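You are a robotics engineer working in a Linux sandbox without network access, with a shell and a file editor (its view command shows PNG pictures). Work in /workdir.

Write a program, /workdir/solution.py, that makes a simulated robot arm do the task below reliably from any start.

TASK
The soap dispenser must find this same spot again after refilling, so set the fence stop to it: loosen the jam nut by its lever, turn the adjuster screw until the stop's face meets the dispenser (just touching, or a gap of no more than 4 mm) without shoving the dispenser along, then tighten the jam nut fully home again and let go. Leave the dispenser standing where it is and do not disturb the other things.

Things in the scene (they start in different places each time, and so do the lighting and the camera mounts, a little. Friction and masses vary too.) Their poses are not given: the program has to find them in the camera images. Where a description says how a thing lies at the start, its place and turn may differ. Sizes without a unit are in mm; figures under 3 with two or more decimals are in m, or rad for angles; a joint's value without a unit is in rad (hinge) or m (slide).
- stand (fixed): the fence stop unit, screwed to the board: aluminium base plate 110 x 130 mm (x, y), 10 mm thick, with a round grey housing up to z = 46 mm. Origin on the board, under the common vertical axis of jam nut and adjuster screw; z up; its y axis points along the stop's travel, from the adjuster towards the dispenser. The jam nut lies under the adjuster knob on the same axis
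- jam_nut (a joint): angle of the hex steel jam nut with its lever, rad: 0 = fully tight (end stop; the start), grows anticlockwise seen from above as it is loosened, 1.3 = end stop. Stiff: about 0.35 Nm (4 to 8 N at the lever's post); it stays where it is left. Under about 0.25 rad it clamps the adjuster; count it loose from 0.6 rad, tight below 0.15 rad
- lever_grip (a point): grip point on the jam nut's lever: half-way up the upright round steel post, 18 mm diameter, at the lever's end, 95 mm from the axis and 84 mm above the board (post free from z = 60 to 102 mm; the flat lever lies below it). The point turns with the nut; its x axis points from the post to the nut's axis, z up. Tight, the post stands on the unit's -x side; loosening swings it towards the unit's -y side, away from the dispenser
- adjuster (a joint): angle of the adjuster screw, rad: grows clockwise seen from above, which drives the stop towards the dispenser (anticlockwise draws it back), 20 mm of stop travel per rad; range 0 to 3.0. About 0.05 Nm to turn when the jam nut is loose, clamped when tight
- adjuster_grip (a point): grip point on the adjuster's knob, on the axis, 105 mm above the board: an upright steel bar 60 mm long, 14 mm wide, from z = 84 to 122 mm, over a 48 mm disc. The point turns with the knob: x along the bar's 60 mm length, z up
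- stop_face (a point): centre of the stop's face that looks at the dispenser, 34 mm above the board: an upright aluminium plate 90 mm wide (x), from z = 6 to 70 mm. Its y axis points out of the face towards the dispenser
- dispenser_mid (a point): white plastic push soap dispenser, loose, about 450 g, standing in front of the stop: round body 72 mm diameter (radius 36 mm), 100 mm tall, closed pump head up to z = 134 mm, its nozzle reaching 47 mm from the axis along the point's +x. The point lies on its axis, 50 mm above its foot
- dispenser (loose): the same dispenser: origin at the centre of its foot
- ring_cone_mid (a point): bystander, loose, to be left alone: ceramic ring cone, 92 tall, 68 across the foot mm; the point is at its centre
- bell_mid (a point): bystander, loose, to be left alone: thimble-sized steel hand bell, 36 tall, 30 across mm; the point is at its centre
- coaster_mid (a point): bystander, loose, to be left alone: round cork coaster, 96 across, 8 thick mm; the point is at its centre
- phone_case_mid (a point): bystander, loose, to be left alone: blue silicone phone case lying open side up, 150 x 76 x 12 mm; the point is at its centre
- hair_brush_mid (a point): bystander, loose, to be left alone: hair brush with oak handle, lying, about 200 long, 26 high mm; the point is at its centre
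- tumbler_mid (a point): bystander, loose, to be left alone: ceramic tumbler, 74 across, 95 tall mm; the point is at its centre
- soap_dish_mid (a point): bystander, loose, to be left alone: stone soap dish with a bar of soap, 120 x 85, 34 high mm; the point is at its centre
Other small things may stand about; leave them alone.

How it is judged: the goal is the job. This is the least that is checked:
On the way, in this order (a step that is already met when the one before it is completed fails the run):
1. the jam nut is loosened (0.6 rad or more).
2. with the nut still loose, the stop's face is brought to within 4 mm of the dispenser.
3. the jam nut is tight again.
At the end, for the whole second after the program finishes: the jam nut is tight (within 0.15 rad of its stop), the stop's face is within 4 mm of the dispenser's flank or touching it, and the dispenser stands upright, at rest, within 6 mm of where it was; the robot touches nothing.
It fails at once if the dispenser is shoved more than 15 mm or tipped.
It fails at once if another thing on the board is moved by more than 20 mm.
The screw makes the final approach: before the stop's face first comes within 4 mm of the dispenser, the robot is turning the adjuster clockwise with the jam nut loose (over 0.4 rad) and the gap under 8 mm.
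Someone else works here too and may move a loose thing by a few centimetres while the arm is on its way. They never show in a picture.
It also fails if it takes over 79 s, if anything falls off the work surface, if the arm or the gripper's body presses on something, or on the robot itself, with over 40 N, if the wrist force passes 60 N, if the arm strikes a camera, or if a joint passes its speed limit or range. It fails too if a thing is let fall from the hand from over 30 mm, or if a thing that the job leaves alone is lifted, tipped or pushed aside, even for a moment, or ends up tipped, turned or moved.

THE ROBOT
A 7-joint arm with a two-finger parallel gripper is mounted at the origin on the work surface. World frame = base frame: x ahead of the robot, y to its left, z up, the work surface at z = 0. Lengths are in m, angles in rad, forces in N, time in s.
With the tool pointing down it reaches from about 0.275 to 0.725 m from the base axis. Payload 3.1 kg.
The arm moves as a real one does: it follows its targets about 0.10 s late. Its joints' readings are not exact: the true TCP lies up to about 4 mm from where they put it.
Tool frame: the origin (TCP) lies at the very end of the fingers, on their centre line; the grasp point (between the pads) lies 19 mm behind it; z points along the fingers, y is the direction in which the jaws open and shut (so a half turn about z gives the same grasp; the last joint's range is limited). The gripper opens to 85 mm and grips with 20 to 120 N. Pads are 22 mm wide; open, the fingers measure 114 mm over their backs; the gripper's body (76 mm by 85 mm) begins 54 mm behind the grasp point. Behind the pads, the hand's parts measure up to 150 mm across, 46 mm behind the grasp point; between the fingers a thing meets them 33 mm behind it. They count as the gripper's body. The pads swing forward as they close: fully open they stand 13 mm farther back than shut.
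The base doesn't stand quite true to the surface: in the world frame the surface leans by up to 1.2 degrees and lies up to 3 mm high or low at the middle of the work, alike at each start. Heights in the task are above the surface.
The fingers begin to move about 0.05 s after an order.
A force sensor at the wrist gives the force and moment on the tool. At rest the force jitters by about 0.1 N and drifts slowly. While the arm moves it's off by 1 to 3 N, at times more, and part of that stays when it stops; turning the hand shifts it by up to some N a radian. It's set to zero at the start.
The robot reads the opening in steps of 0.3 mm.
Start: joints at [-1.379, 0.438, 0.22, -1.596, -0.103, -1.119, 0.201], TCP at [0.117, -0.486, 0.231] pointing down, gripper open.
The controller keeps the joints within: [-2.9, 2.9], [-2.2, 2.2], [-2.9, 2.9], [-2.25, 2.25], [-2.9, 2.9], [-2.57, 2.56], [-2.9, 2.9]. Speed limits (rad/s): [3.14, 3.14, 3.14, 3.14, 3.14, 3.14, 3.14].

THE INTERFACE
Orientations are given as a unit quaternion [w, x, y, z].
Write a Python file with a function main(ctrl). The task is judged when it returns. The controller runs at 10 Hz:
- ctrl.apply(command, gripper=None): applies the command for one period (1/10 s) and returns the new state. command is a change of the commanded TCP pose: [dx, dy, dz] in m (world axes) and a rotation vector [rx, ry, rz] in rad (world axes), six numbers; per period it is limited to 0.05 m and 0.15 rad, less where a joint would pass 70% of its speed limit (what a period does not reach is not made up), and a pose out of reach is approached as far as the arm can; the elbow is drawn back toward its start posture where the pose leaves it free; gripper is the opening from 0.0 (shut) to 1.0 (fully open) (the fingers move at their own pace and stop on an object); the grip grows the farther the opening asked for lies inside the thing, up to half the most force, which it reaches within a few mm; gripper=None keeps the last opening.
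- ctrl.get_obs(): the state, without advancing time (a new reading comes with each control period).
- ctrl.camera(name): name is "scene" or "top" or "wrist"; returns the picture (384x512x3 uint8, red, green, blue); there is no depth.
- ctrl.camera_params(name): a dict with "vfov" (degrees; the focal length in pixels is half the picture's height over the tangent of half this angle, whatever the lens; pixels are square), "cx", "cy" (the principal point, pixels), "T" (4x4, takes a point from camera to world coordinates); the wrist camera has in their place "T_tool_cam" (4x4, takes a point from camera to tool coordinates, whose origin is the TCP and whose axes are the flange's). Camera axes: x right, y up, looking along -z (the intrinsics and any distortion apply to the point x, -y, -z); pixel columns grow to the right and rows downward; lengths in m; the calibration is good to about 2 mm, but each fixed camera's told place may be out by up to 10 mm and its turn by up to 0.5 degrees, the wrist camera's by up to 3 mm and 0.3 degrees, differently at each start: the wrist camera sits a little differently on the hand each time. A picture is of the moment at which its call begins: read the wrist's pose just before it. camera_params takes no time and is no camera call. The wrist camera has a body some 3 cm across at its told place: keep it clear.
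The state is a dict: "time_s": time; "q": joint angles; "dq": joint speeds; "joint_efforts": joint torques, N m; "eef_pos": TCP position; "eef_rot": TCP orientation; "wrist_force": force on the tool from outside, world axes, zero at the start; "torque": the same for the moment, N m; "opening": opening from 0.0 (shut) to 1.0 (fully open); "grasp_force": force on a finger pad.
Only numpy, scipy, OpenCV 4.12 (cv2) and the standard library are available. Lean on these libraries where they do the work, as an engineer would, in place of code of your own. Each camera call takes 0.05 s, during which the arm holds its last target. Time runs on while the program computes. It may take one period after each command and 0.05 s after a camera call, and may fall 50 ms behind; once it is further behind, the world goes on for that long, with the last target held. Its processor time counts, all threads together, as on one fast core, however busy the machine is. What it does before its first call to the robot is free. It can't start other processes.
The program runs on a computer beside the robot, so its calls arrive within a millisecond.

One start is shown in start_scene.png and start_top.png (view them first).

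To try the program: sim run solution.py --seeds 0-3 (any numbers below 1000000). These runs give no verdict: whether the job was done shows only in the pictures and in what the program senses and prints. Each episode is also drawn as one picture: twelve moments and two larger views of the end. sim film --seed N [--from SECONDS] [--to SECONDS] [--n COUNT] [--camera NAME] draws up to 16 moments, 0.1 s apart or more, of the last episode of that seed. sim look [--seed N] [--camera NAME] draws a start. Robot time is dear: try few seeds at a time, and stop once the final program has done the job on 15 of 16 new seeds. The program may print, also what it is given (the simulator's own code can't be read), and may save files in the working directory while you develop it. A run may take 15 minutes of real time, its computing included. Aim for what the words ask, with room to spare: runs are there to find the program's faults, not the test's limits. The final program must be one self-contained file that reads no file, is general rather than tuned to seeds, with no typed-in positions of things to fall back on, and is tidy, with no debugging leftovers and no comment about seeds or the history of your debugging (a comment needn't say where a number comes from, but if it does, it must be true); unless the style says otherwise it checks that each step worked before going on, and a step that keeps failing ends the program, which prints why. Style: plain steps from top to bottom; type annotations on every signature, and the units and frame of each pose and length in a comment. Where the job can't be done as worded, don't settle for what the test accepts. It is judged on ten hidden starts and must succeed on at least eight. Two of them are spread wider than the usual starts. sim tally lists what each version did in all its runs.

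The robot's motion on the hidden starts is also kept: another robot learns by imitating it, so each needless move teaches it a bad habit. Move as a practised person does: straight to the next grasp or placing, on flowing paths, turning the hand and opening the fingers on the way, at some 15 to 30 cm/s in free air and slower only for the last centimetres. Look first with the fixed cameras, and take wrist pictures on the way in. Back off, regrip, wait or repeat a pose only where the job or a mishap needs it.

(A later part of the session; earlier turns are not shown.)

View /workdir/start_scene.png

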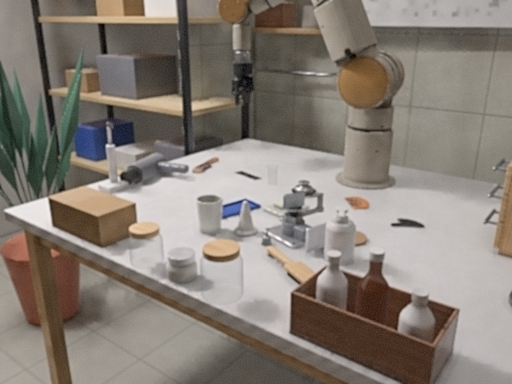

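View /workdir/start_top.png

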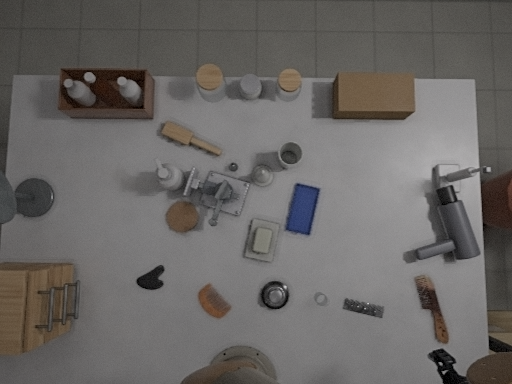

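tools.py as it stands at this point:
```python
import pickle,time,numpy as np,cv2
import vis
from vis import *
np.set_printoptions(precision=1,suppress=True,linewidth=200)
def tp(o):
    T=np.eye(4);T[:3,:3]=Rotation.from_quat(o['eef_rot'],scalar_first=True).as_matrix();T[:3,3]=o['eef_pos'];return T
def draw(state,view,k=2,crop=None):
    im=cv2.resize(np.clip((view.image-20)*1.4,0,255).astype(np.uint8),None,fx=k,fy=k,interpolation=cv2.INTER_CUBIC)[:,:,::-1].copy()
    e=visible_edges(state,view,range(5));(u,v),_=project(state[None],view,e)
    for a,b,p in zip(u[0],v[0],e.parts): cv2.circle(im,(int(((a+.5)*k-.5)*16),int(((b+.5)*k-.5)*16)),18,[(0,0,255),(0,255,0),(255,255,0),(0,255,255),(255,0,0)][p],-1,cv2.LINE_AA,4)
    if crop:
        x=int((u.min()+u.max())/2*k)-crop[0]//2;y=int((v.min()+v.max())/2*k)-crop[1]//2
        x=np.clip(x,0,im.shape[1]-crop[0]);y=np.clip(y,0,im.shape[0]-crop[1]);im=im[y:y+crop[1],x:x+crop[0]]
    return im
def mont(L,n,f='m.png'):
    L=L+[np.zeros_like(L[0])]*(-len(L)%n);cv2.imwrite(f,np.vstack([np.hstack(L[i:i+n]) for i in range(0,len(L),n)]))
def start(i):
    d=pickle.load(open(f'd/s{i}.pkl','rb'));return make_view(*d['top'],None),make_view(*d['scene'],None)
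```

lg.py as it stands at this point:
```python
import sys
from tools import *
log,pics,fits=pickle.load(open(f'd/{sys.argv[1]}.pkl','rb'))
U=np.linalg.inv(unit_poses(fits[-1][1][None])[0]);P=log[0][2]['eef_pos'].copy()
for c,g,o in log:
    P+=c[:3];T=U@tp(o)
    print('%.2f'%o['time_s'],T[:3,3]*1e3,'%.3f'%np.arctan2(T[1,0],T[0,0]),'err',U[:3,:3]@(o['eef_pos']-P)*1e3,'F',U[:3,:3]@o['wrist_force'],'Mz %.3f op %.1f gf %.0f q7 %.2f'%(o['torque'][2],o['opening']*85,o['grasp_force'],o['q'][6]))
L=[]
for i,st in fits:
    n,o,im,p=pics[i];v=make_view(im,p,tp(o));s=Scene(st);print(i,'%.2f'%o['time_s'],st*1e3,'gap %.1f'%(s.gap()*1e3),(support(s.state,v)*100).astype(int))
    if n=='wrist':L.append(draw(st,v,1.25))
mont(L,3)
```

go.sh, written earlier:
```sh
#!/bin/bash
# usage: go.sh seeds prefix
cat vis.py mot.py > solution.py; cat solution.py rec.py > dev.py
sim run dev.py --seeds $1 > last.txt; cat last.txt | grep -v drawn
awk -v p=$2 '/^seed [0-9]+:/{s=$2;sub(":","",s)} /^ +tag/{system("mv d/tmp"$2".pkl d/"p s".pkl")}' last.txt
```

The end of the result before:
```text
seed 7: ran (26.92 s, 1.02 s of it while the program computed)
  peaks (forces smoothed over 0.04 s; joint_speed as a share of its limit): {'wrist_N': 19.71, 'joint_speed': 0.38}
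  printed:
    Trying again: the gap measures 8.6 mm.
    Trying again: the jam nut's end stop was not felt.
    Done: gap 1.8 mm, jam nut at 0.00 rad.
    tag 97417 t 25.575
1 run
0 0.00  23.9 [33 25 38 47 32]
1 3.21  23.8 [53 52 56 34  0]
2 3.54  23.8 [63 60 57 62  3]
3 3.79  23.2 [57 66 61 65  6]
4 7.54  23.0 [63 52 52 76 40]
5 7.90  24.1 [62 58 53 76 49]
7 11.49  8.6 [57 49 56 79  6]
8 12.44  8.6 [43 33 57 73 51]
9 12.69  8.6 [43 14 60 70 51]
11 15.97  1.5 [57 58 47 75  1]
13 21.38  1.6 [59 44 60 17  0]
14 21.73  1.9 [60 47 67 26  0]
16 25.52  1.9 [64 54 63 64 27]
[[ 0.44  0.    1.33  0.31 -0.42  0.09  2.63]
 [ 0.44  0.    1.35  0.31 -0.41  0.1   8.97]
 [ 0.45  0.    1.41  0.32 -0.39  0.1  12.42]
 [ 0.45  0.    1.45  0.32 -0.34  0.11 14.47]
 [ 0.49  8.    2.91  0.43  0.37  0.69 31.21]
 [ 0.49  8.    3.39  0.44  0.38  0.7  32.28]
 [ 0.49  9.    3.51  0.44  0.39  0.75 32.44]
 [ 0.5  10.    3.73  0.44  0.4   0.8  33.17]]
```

```bash
cd /workdir; cat vis.py mot.py > solution.py; awk 'length>100' solution.py; grep -n 'print\|seed' solution.py; md5sum solution.py; sim run solution.py --seeds 1000-1007
```

```text
757:            print(f"Trying again: {reason}.")
766:        print(f"Done: gap {1000 * scene.gap():.1f} mm, jam nut at {scene.state[NUT]:.2f} rad.")
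768:        print(f"Gave up: {reason}.")
7c215095c5141f7800424b4207f19607  solution.py
seed 1000: ran (17.51 s, 0.81 s of it while the program computed)
  peaks (forces smoothed over 0.04 s; joint_speed as a share of its limit): {'wrist_N': 16.84, 'joint_speed': 0.38}
  printed:
    Done: gap 1.8 mm, jam nut at -0.00 rad.
seed 1001: ran (17.27 s, 0.87 s of it while the program computed)
  peaks (forces smoothed over 0.04 s; joint_speed as a share of its limit): {'wrist_N': 16.01, 'joint_speed': 0.37}
  printed:
    Done: gap 1.5 mm, jam nut at -0.01 rad.
seed 1002: ran (17.62 s, 0.82 s of it while the program computed)
  peaks (forces smoothed over 0.04 s; joint_speed as a share of its limit): {'wrist_N': 17.78, 'joint_speed': 0.38}
  printed:
    Done: gap 1.3 mm, jam nut at -0.00 rad.
seed 1003: ran (16.73 s, 0.83 s of it while the program computed)
  peaks (forces smoothed over 0.04 s; joint_speed as a share of its limit): {'wrist_N': 24.94, 'joint_speed': 0.35}
  printed:
    Done: gap 1.8 mm, jam nut at -0.00 rad.
seed 1004: ran (17.81 s, 0.81 s of it while the program computed)
  peaks (forces smoothed over 0.04 s; joint_speed as a share of its limit): {'wrist_N': 20.31, 'joint_speed': 0.37}
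  printed:
    Done: gap 1.4 mm, jam nut at -0.00 rad.
seed 1005: ran (17.43 s, 0.83 s of it while the program computed)
  peaks (forces smoothed over 0.04 s; joint_speed as a share of its limit): {'wrist_N': 14.62, 'joint_speed': 0.36}
  printed:
    Done: gap 1.4 mm, jam nut at 0.00 rad.
seed 1006: ran (17.52 s, 0.82 s of it while the program computed)
  peaks (forces smoothed over 0.04 s; joint_speed as a share of its limit): {'wrist_N': 15.81, 'joint_speed': 0.37}
  printed:
    Done: gap 1.5 mm, jam nut at -0.00 rad.
seed 1007: ran (17.94 s, 0.84 s of it while the program computed)
  peaks (forces smoothed over 0.04 s; joint_speed as a share of its limit): {'wrist_N': 18.75, 'joint_speed': 0.37}
  printed:
    Done: gap 2.0 mm, jam nut at 0.00 rad.
seed 1000 drawn, picture: /workdir/pics/film_30_1000.png
seed 1001 drawn, picture: /workdir/pics/film_30_1001.png
seed 1002 drawn, picture: /workdir/pics/film_30_1002.png
seed 1003 drawn, picture: /workdir/pics/film_30_1003.png
seed 1004 drawn, picture: /workdir/pics/film_30_1004.png
seed 1005 drawn, picture: /workdir/pics/film_30_1005.png
seed 1006 drawn, picture: /workdir/pics/film_30_1006.png
seed 1007 drawn, picture: /workdir/pics/film_30_1007.png
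8 run
```

```bash
cd /workdir; md5sum solution.py; sim run solution.py --seeds 1008-1015 | grep -v drawn; python3 - <<'E'
import cv2,glob,numpy as np
L=[cv2.imread(glob.glob(f'pics/film_*_{s}.png')[0]) for s in range(1000,1016)]
W=[cv2.resize(i[675:,:600],(480,360),interpolation=cv2.INTER_AREA) for i in L]
cv2.imwrite('m.png',np.vstack([np.hstack(W[i:i+4]) for i in range(0,16,4)]))
D=[]
for i in L:
    a=i[70:200,70:260];b=i[450+70:450+200,900+70:900+260]
    D.append(cv2.resize(np.clip(a*.35+cv2.absdiff(a,b).max(2)[...,None]*np.array([0,2,5.]),0,255).astype(np.uint8),None,fx=2.5,fy=2.5))
cv2.imwrite('m2.png',np.vstack([np.hstack(D[i:i+4]) for i in range(0,16,4)]))
E
sim tally
```

View /workdir/m.png

View /workdir/m2.png

```text
7c215095c5141f7800424b4207f19607  solution.py
seed 1008: ran (17.76 s, 0.86 s of it while the program computed)
  peaks (forces smoothed over 0.04 s; joint_speed as a share of its limit): {'wrist_N': 22.8, 'joint_speed': 0.37}
  printed:
    Done: gap 1.9 mm, jam nut at -0.00 rad.
seed 1009: ran (18.61 s, 0.91 s of it while the program computed)
  peaks (forces smoothed over 0.04 s; joint_speed as a share of its limit): {'wrist_N': 19.16, 'joint_speed': 0.38}
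  printed:
    Done: gap 1.6 mm, jam nut at 0.00 rad.
seed 1010: ran (17.03 s, 0.83 s of it while the program computed)
  peaks (forces smoothed over 0.04 s; joint_speed as a share of its limit): {'wrist_N': 20.54, 'joint_speed': 0.44}
  printed:
    Done: gap -0.5 mm, jam nut at 0.02 rad.
seed 1011: ran (17.24 s, 0.84 s of it while the program computed)
  peaks (forces smoothed over 0.04 s; joint_speed as a share of its limit): {'wrist_N': 16.46, 'joint_speed': 0.37}
  printed:
    Done: gap 2.1 mm, jam nut at 0.00 rad.
seed 1012: ran (16.87 s, 0.87 s of it while the program computed)
  peaks (forces smoothed over 0.04 s; joint_speed as a share of its limit): {'wrist_N': 23.26, 'joint_speed': 0.35}
  printed:
    Done: gap 1.6 mm, jam nut at -0.01 rad.
seed 1013: ran (17.45 s, 0.85 s of it while the program computed)
  peaks (forces smoothed over 0.04 s; joint_speed as a share of its limit): {'wrist_N': 17.13, 'joint_speed': 0.36}
  printed:
    Done: gap 1.6 mm, jam nut at -0.00 rad.
seed 1014: ran (17.18 s, 0.78 s of it while the program computed)
  peaks (forces smoothed over 0.04 s; joint_speed as a share of its limit): {'wrist_N': 20.2, 'joint_speed': 0.36}
  printed:
    Done: gap 1.6 mm, jam nut at -0.00 rad.
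seed 1015: ran (18.02 s, 0.82 s of it while the program computed)
  peaks (forces smoothed over 0.04 s; joint_speed as a share of its limit): {'wrist_N': 17.06, 'joint_speed': 0.39}
  printed:
    Done: gap 1.2 mm, jam nut at -0.00 rad.
8 run
version 1, grab.py: 8 runs, on seeds 0-7; peak wrist force 0 N, highest fall 0 mm, largest shift of a thing to be left alone 0 mm
version 2, explore.py: 1 runs, on seeds 3; peak wrist force 3 N, highest fall 0 mm, largest shift of a thing to be left alone 0 mm
version 3, dev.py: 1 runs, on seeds 3; peak wrist force 30 N, highest fall 0 mm, largest shift of a thing to be left alone 3 mm
version 4, dev.py: 3 runs, on seeds 0-2; peak wrist force 42 N, highest fall 0 mm, largest shift of a thing to be left alone 4 mm
version 5, dev.py: 4 runs, on seeds 2-5; peak wrist force 43 N, highest fall 0 mm, largest shift of a thing to be left alone 0 mm
version 6, dev.py: 1 runs, on seeds 4; peak wrist force 35 N, highest fall 0 mm, largest shift of a thing to be left alone 0 mm
version 7, dev.py: 1 runs, on seeds 4; peak wrist force 16 N, highest fall 0 mm, largest shift of a thing to be left alone 0 mm
version 8, dev.py: 1 runs, on seeds 147; peak wrist force 25 N, highest fall 0 mm, largest shift of a thing to be left alone 0 mm
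version 9, dev.py: 1 runs, on seeds 7; peak wrist force 9 N, highest fall 0 mm, largest shift of a thing to be left alone 0 mm
version 10, dev.py: 1 runs, on seeds 7; peak wrist force 20 N, highest fall 0 mm, largest shift of a thing to be left alone 0 mm
version 11, solution.py as it stands: 16 runs, on seeds 1000-1015; peak wrist force 25 N, highest fall 0 mm, largest shift of a thing to be left alone 4 mm
```

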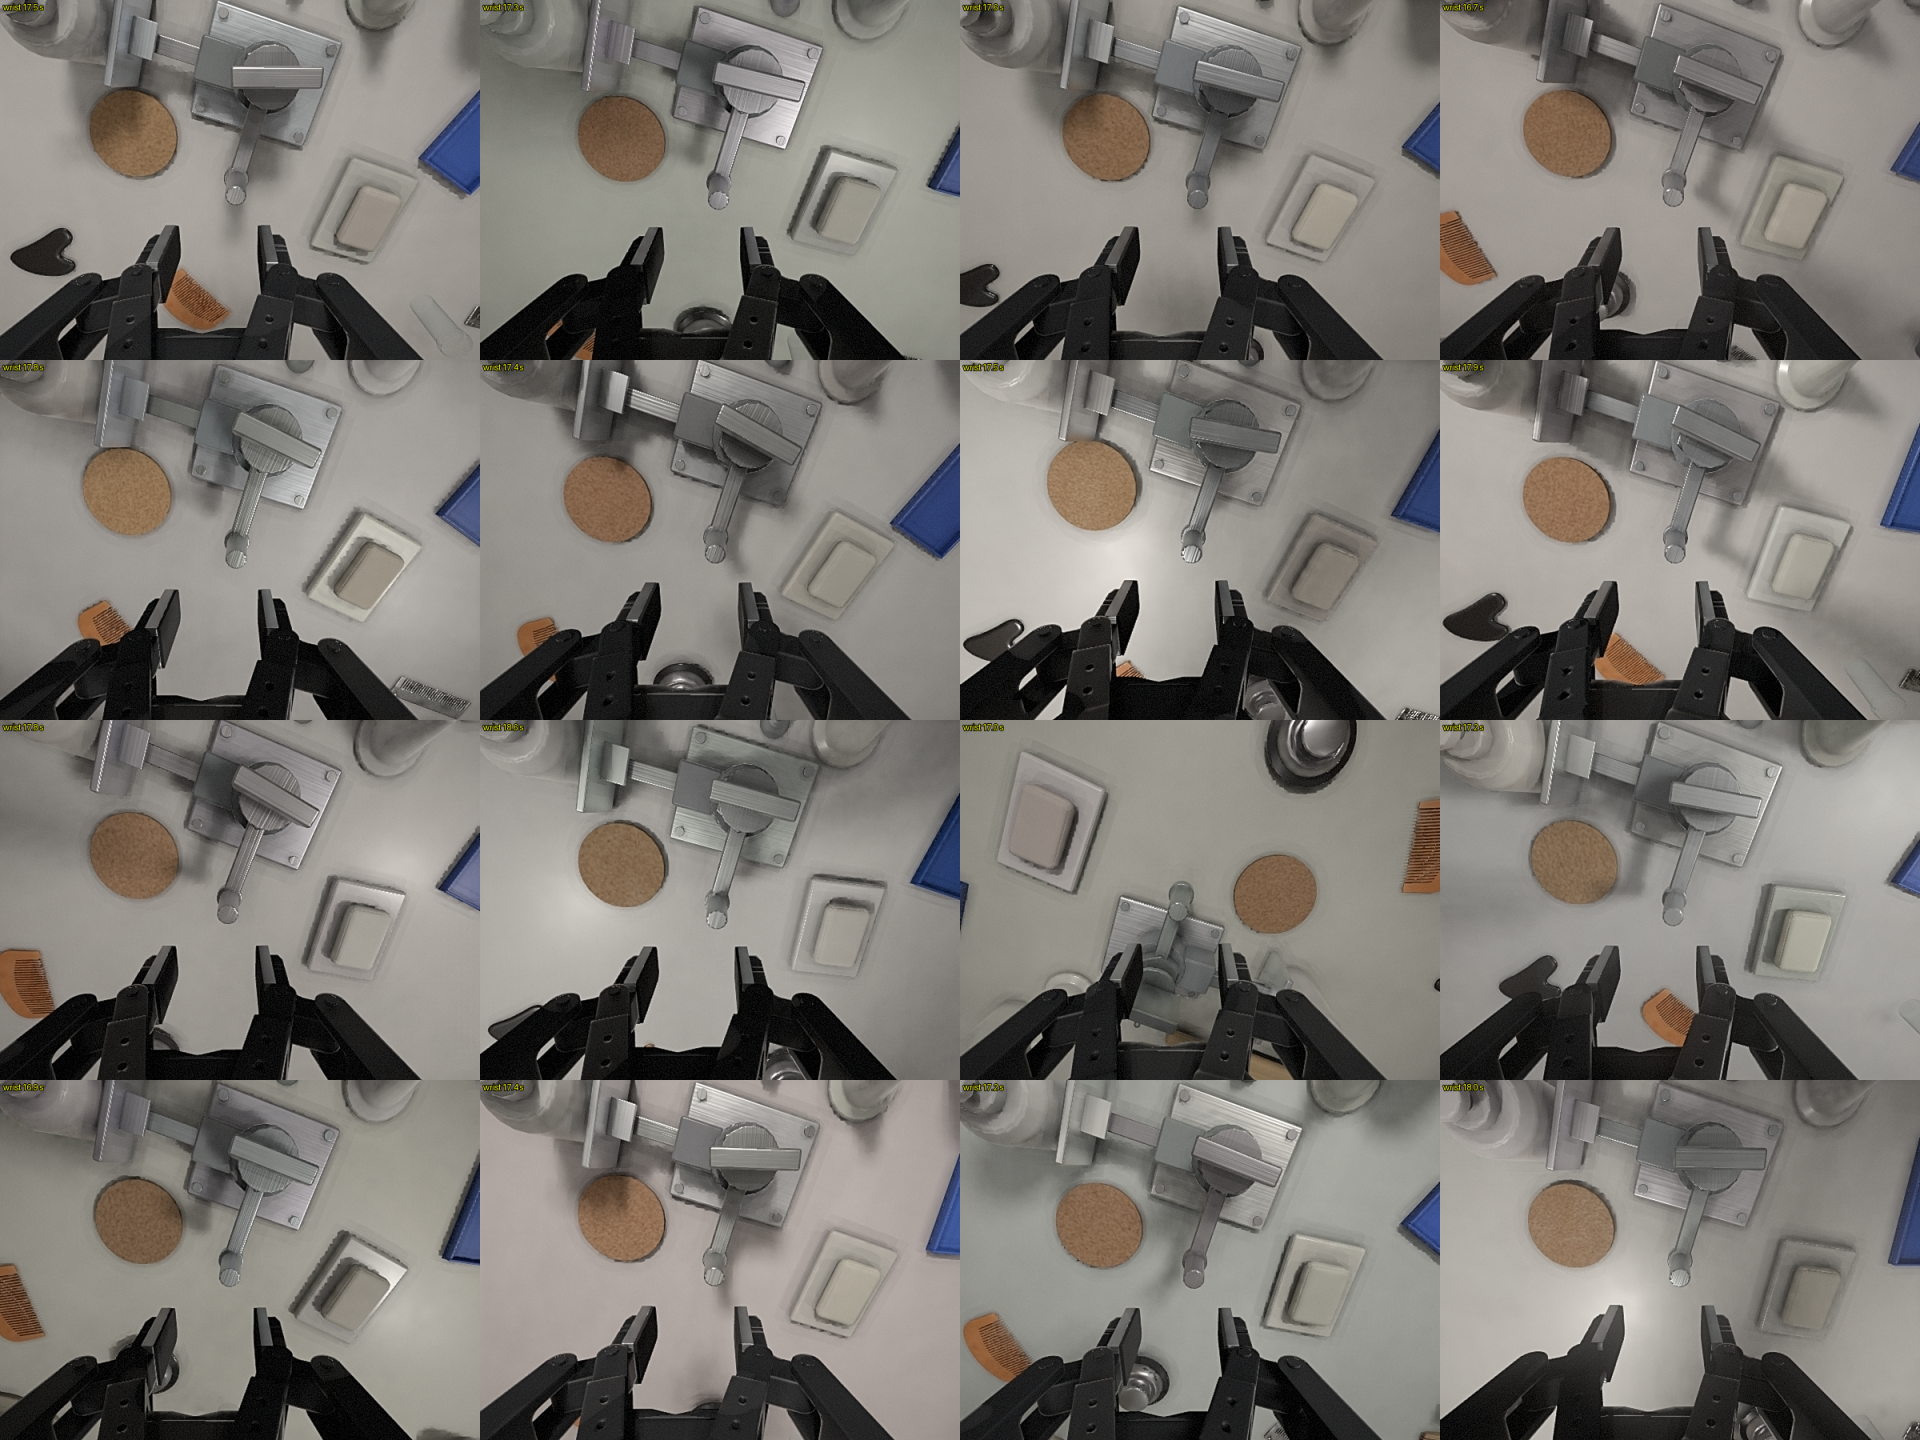

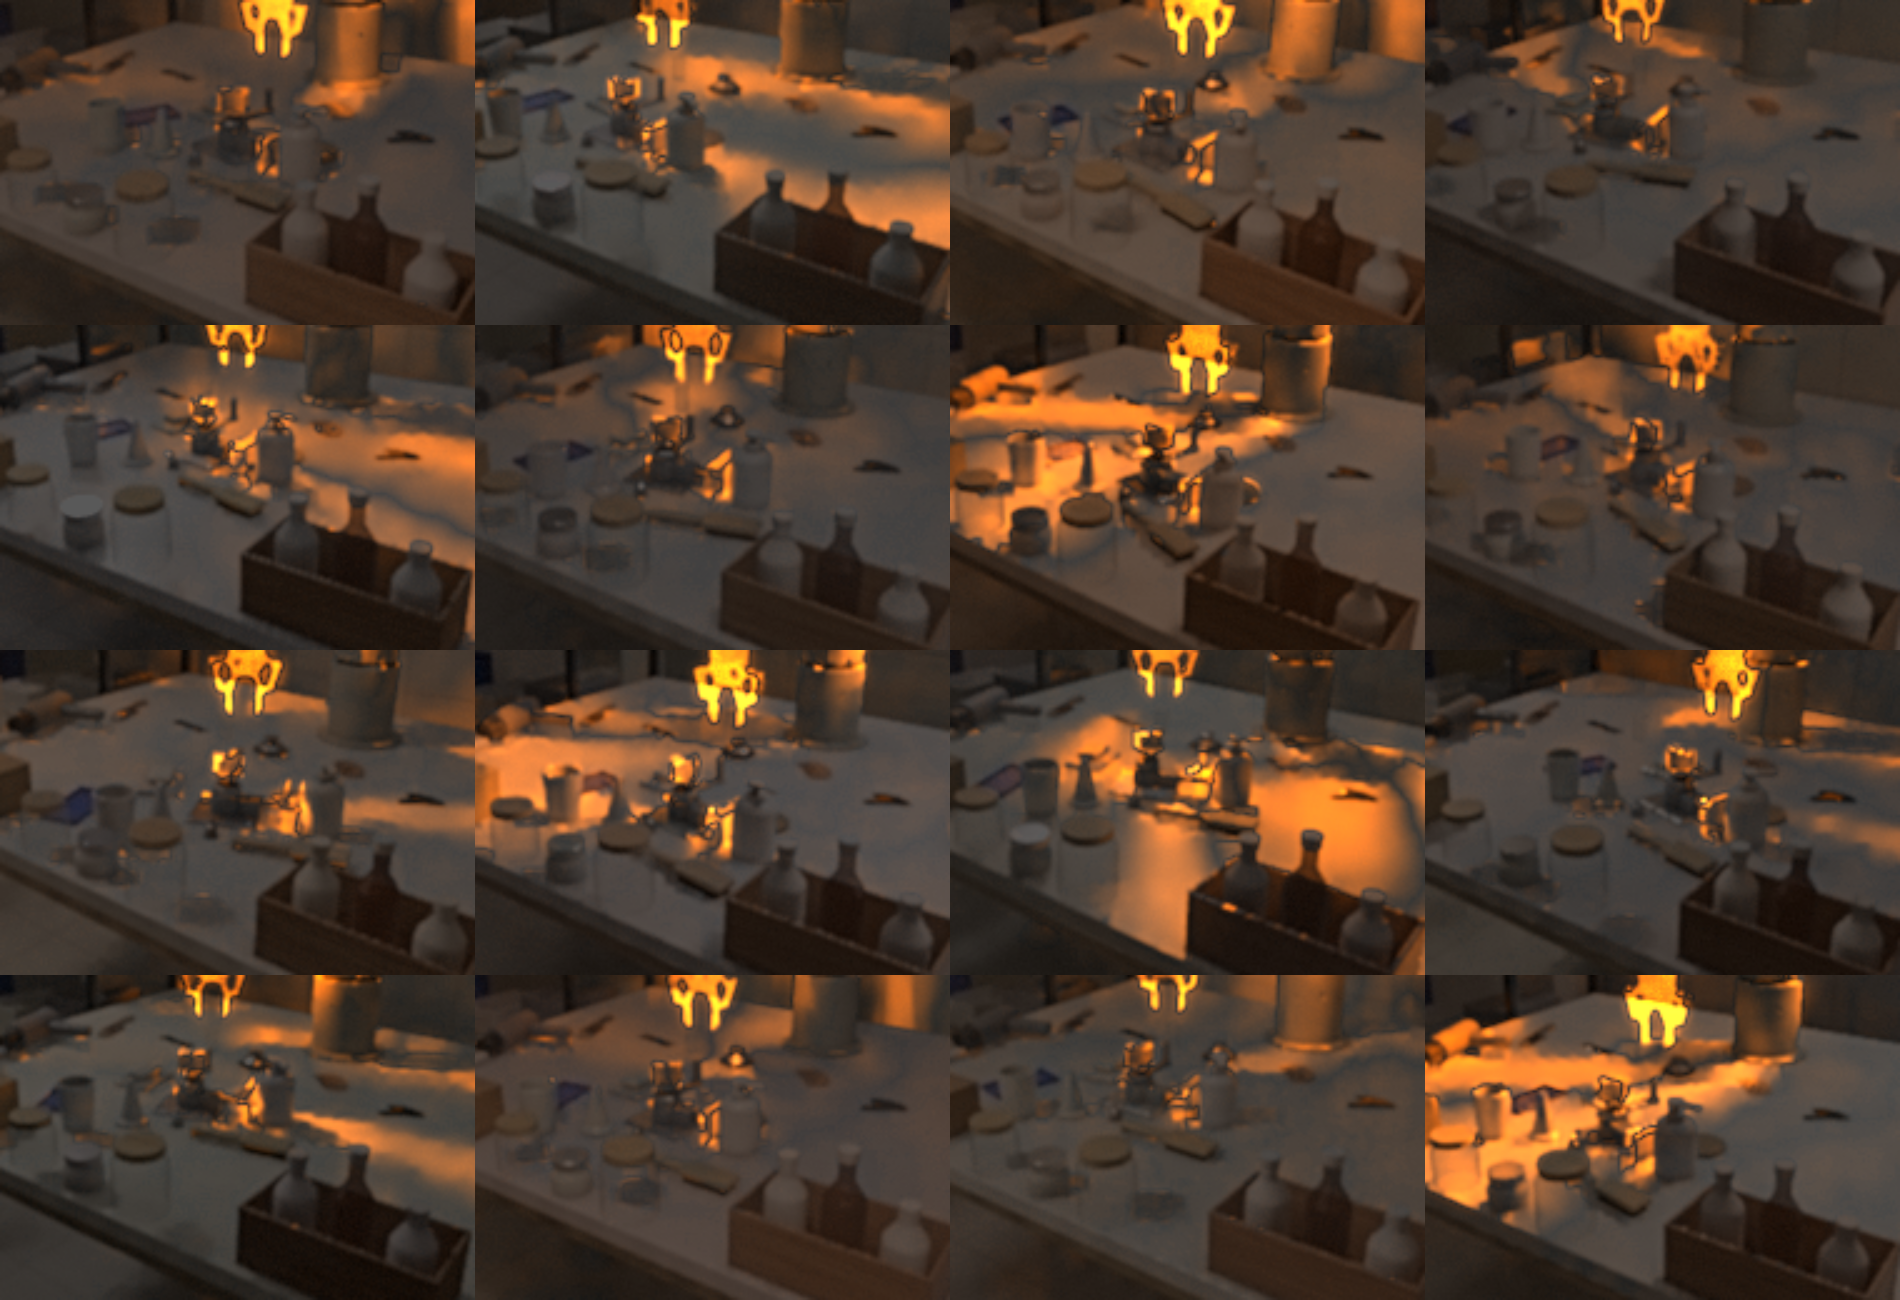

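```bash
cd /workdir; ./go.sh 1006 g audit.py; ./go.sh 1010 g audit.py; sim tally | tail -2; cat > t8.py <<'E'
import sys
from tools import *
def rect(st,im,v,z=.008):
    C=v.intrinsics@unit_to_camera(st[None],v)[0,:3];A=np.array([[.00025,0,-.16],[0,-.00025,.22],[0,0,z],[0,0,1]])
    return cv2.warpPerspective(im,C@A,(640,640),flags=cv2.WARP_INVERSE_MAP|cv2.INTER_CUBIC)
L=[]
for run in sys.argv[1:]:
    log,pics,fits=pickle.load(open(f'd/{run}.pkl','rb'));F=dict(fits)
    for i in (4,max(F)-1,max(F)):
        n,o,im,p=pics[i];r=rect(F[i],im,make_view(im,p,tp(o)));h=cv2.cvtColor(cv2.GaussianBlur(r,(0,0),2),cv2.COLOR_RGB2HSV);m=((h[...,1]>70)&(h[...,0]<25)).astype(np.uint8)
        c=max(cv2.findContours(m,0,1)[0],key=cv2.contourArea);(x,y),R=cv2.minEnclosingCircle(c);x=x/4-160;y=220-y/4;f=105+20*F[i][SCREW]
        print(run,i,'coaster %.1f %.1f r %.1f face %.1f corner dist %.1f'%(x,y,R/4,f,np.hypot(x+45,y-np.clip(y,f-8,f))))
        cv2.rectangle(r,(460,int((220-f)*4)),(700,int((228-f)*4)),(255,255,0));L.append(r[:,:,::-1])
mont(L[:6],3)
E
python3 t8.py g1006 g1010 c2 c3 c4 c5 b0 b1 e147; python3 lg.py g1010 | grep -v err | cut -c1-90; python3 t8.py g1006 g1010 >/dev/null
```

View /workdir/m.png

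```text
seed 1006: ran (21.63 s, 0.98 s of it while the program computed)
  peaks (forces smoothed over 0.04 s; joint_speed as a share of its limit): {'wrist_N': 16.26, 'joint_speed': 0.41}
  printed:
    soap [  7.42085816 171.34011407] screw 1.4463343768541976 gap 1.4134265352790942
    audit soap [  7.40701557 171.22709588] gap 1.1992051086081972
    audit soap [  7.3846248  171.19088617] gap 1.130347885687978
    Done: gap 1.1 mm, jam nut at -0.00 rad.
    tag 48930 t 20.2833
1 run
seed 1010: ran (23.01 s, 0.96 s of it while the program computed)
  peaks (forces smoothed over 0.04 s; joint_speed as a share of its limit): {'wrist_N': 22.07, 'joint_speed': 0.44}
  printed:
    soap [  7.35306111 175.71618573] screw 1.7397493292536512 gap -0.07880085566074752
    audit soap [  7.50063274 175.63985535] gap 0.8898274127529318
    audit soap [  7.5982781  175.68370648] gap 0.9762926976254194
    Done: gap 1.0 mm, jam nut at 0.01 rad.
    tag 53535 t 21.6583
1 run
version 11, solution.py as it stands: 16 runs, on seeds 1000-1015; peak wrist force 25 N, highest fall 0 mm, largest shift of a thing to be left alone 4 mm
version 12, dev.py: 2 runs, on seeds 1006,1010; peak wrist force 22 N, highest fall 0 mm, largest shift of a thing to be left alone 3 mm
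g1006 4 coaster -89.8 116.5 r 49.2 face 115.6 corner dist 44.8
g1006 10 coaster -91.2 118.2 r 50.3 face 134.0 corner dist 46.8
g1006 11 coaster -90.0 119.6 r 51.2 face 134.1 corner dist 45.5
g1010 4 coaster -110.3 102.4 r 51.7 face 108.0 corner dist 65.3
g1010 10 coaster -109.9 105.3 r 49.2 face 138.8 corner dist 69.7
g1010 11 coaster -110.3 105.9 r 49.1 face 138.7 corner dist 69.9
c2 4 coaster -96.4 111.3 r 48.7 face 110.5 corner dist 51.4
c2 9 coaster -96.8 111.1 r 49.1 face 137.4 corner dist 54.9
c2 10 coaster -96.4 111.7 r 48.6 face 137.4 corner dist 54.3
c3 4 coaster -97.8 119.9 r 49.2 face 116.2 corner dist 52.9
c3 9 coaster -97.8 119.4 r 49.4 face 133.7 corner dist 53.2
c3 10 coaster -97.8 120.1 r 49.5 face 133.6 corner dist 53.1
c4 4 coaster -102.9 113.2 r 49.2 face 119.3 corner dist 57.9
c4 9 coaster -101.6 111.4 r 48.5 face 133.4 corner dist 58.3
c4 10 coaster -103.3 112.1 r 49.2 face 133.4 corner dist 59.8
c5 4 coaster -100.6 119.6 r 49.3 face 108.1 corner dist 56.8
c5 9 coaster -99.0 118.9 r 49.1 face 133.4 corner dist 54.4
c5 10 coaster -100.9 119.1 r 49.7 face 133.4 corner dist 56.3
b0 4 coaster -99.1 109.1 r 49.3 face 113.0 corner dist 54.1
b0 10 coaster -96.7 110.4 r 48.6 face 144.8 corner dist 58.1
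b0 11 coaster -99.0 109.6 r 48.4 face 144.8 corner dist 60.4
b1 4 coaster -100.8 105.5 r 48.9 face 115.7 corner dist 55.8
b1 10 coaster -100.7 108.4 r 48.6 face 136.0 corner dist 59.0
b1 11 coaster -101.1 106.2 r 48.0 face 136.0 corner dist 60.1
e147 4 coaster -94.1 119.6 r 50.6 face 109.5 corner dist 50.1
e147 9 coaster -92.6 121.1 r 48.7 face 133.8 corner dist 47.8
e147 10 coaster -94.1 121.3 r 48.9 face 133.9 corner dist 49.3
0 0.00 [530.8 -66.8  -1.   -5.1   3.1 387.2   1.  168.1   8.  173.5   0.    0.    0.    0.
1 2.48 [538.7 -66.7  -1.8  -9.    3.6 374.5  -0.4 168.1   8.  173.5  -0.1   0.1  -0.2  -0.
2 2.80 [538.7 -66.7  -1.6 -10.5   2.2 375.3  -1.4 167.7   8.  173.5  -0.2   0.1  -0.1  -0.
2 2.80 [538.7 -66.8  -1.5  -9.9   1.6 377.5  -7.2 185.6   8.  173.5  -0.2  -0.   -0.   -0.
3 3.05 [538.4 -67.   -2.1 -10.5   1.4 379.1  -4.7 187.8   8.  173.5  -0.3  -0.   -0.2   0.
3 3.05 [538.3 -67.3  -2.5  -9.8   0.6 380.9  -4.3 145.3   8.  173.5  -0.4  -0.1  -0.4   1.
4 6.50 [537.4 -67.6  -2.9 -10.3   2.  381.1 837.7 145.8   8.  173.5  -0.5   0.3  -0.3   3.
4 6.50 [536.9 -67.8  -3.1 -10.5   2.8 381.  839.2 147.5   8.  173.5  -0.5   0.4  -0.4   4.
4 6.50 [536.5 -67.9  -3.2 -10.9   3.4 381.  839.5 149.3   6.7 175.2  -0.5   0.6  -0.4   5.
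5 6.76 [536.3 -68.1  -3.5 -11.2   3.8 380.8 838.9 151.5   6.7 175.3  -0.5   0.5  -0.4   5.
5 6.76 [536.1 -68.3  -3.6 -11.3   4.2 380.6 835.6 159.4   6.7 175.3  -0.5   0.5  -0.5   6.
5 6.76 [536.  -68.6  -3.7 -11.1   4.3 380.3 837.2 154.9   7.3 175.7  -0.7   0.6  -0.5   6.
7 11.27 [ 537.7  -66.2   -3.8   -9.4    4.5  382.   836.5 1667.9    7.3  175.7    0.2   -1
7 11.27 [ 537.9  -65.9   -3.7   -9.     4.6  382.4  834.2 1670.5    7.3  175.7    0.3   -1
9 15.77 [ 538.   -65.8   -3.7   -8.5    4.   382.4   12.6 1671.4    7.3  175.7    0.3   -1
9 15.77 [ 538.1  -65.7   -3.7   -8.3    3.6  382.4   12.7 1739.7    7.4  175.7    0.3   -1
10 18.82 [ 538.   -65.7   -3.7   -8.1    4.   383.4   10.2 1689.8    7.4  175.7    0.3   -
10 18.82 [ 537.9  -65.7   -3.8   -8.     4.1  383.9    9.5 1687.5    7.5  175.6    0.4   -
11 21.53 [ 538.   -65.8   -3.8   -8.3    4.1  383.9    9.2 1686.5    7.5  175.6    0.3   -
11 21.53 [ 538.   -65.9   -3.8   -8.3    4.3  383.9    9.1 1685.4    7.6  175.7    0.3   -
```

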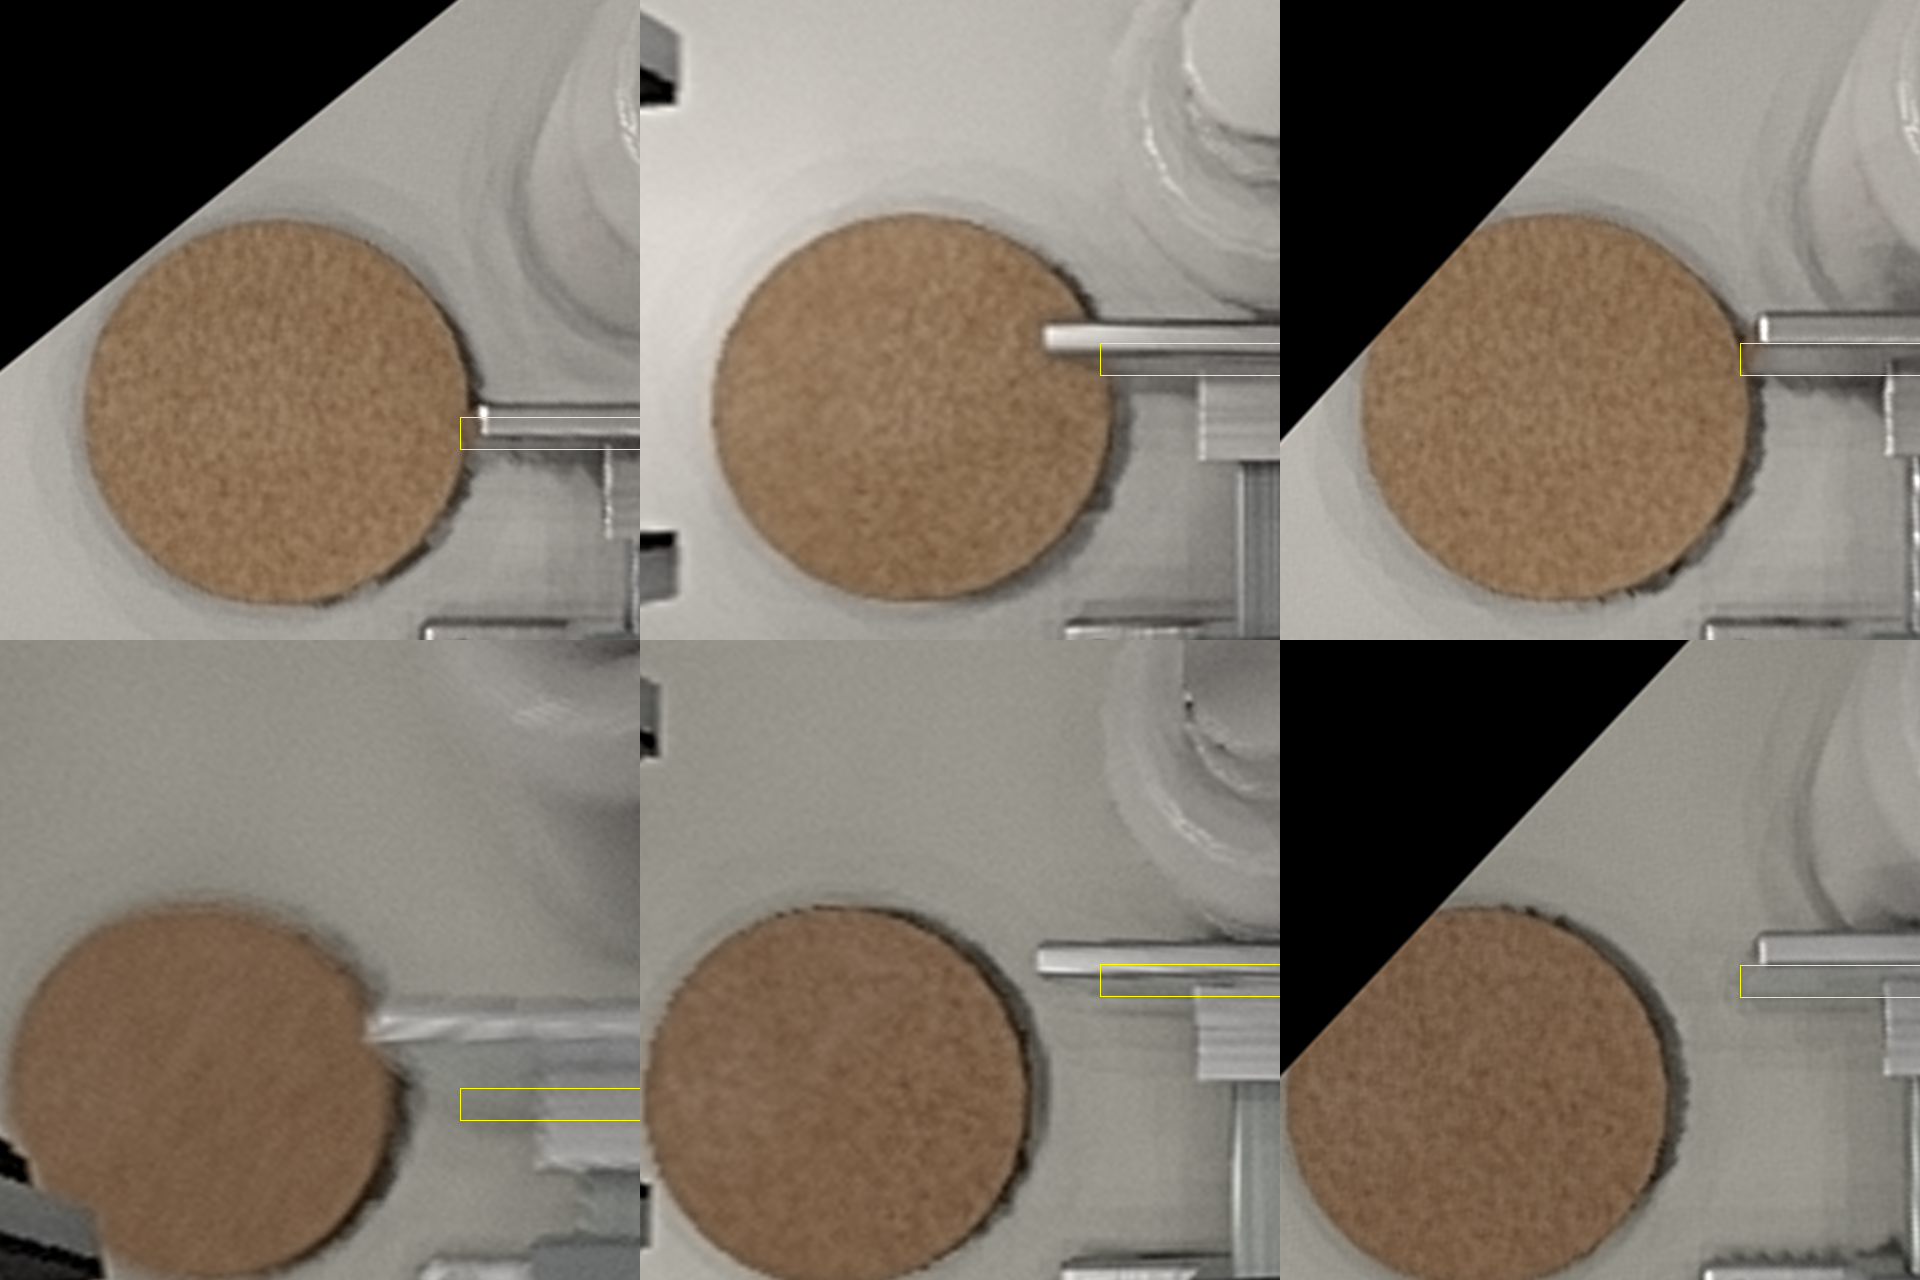

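```bash
cd /workdir; mkdir -p dev_files; for f in *.py *.sh m*.png last.txt d; do [ $f != solution.py ] && mv $f dev_files/; done; rm -rf __pycache__; md5sum solution.py; ls
```

```text
7c215095c5141f7800424b4207f19607  solution.py
dev_files
pics
solution.py
start_scene.png
start_top.png
```

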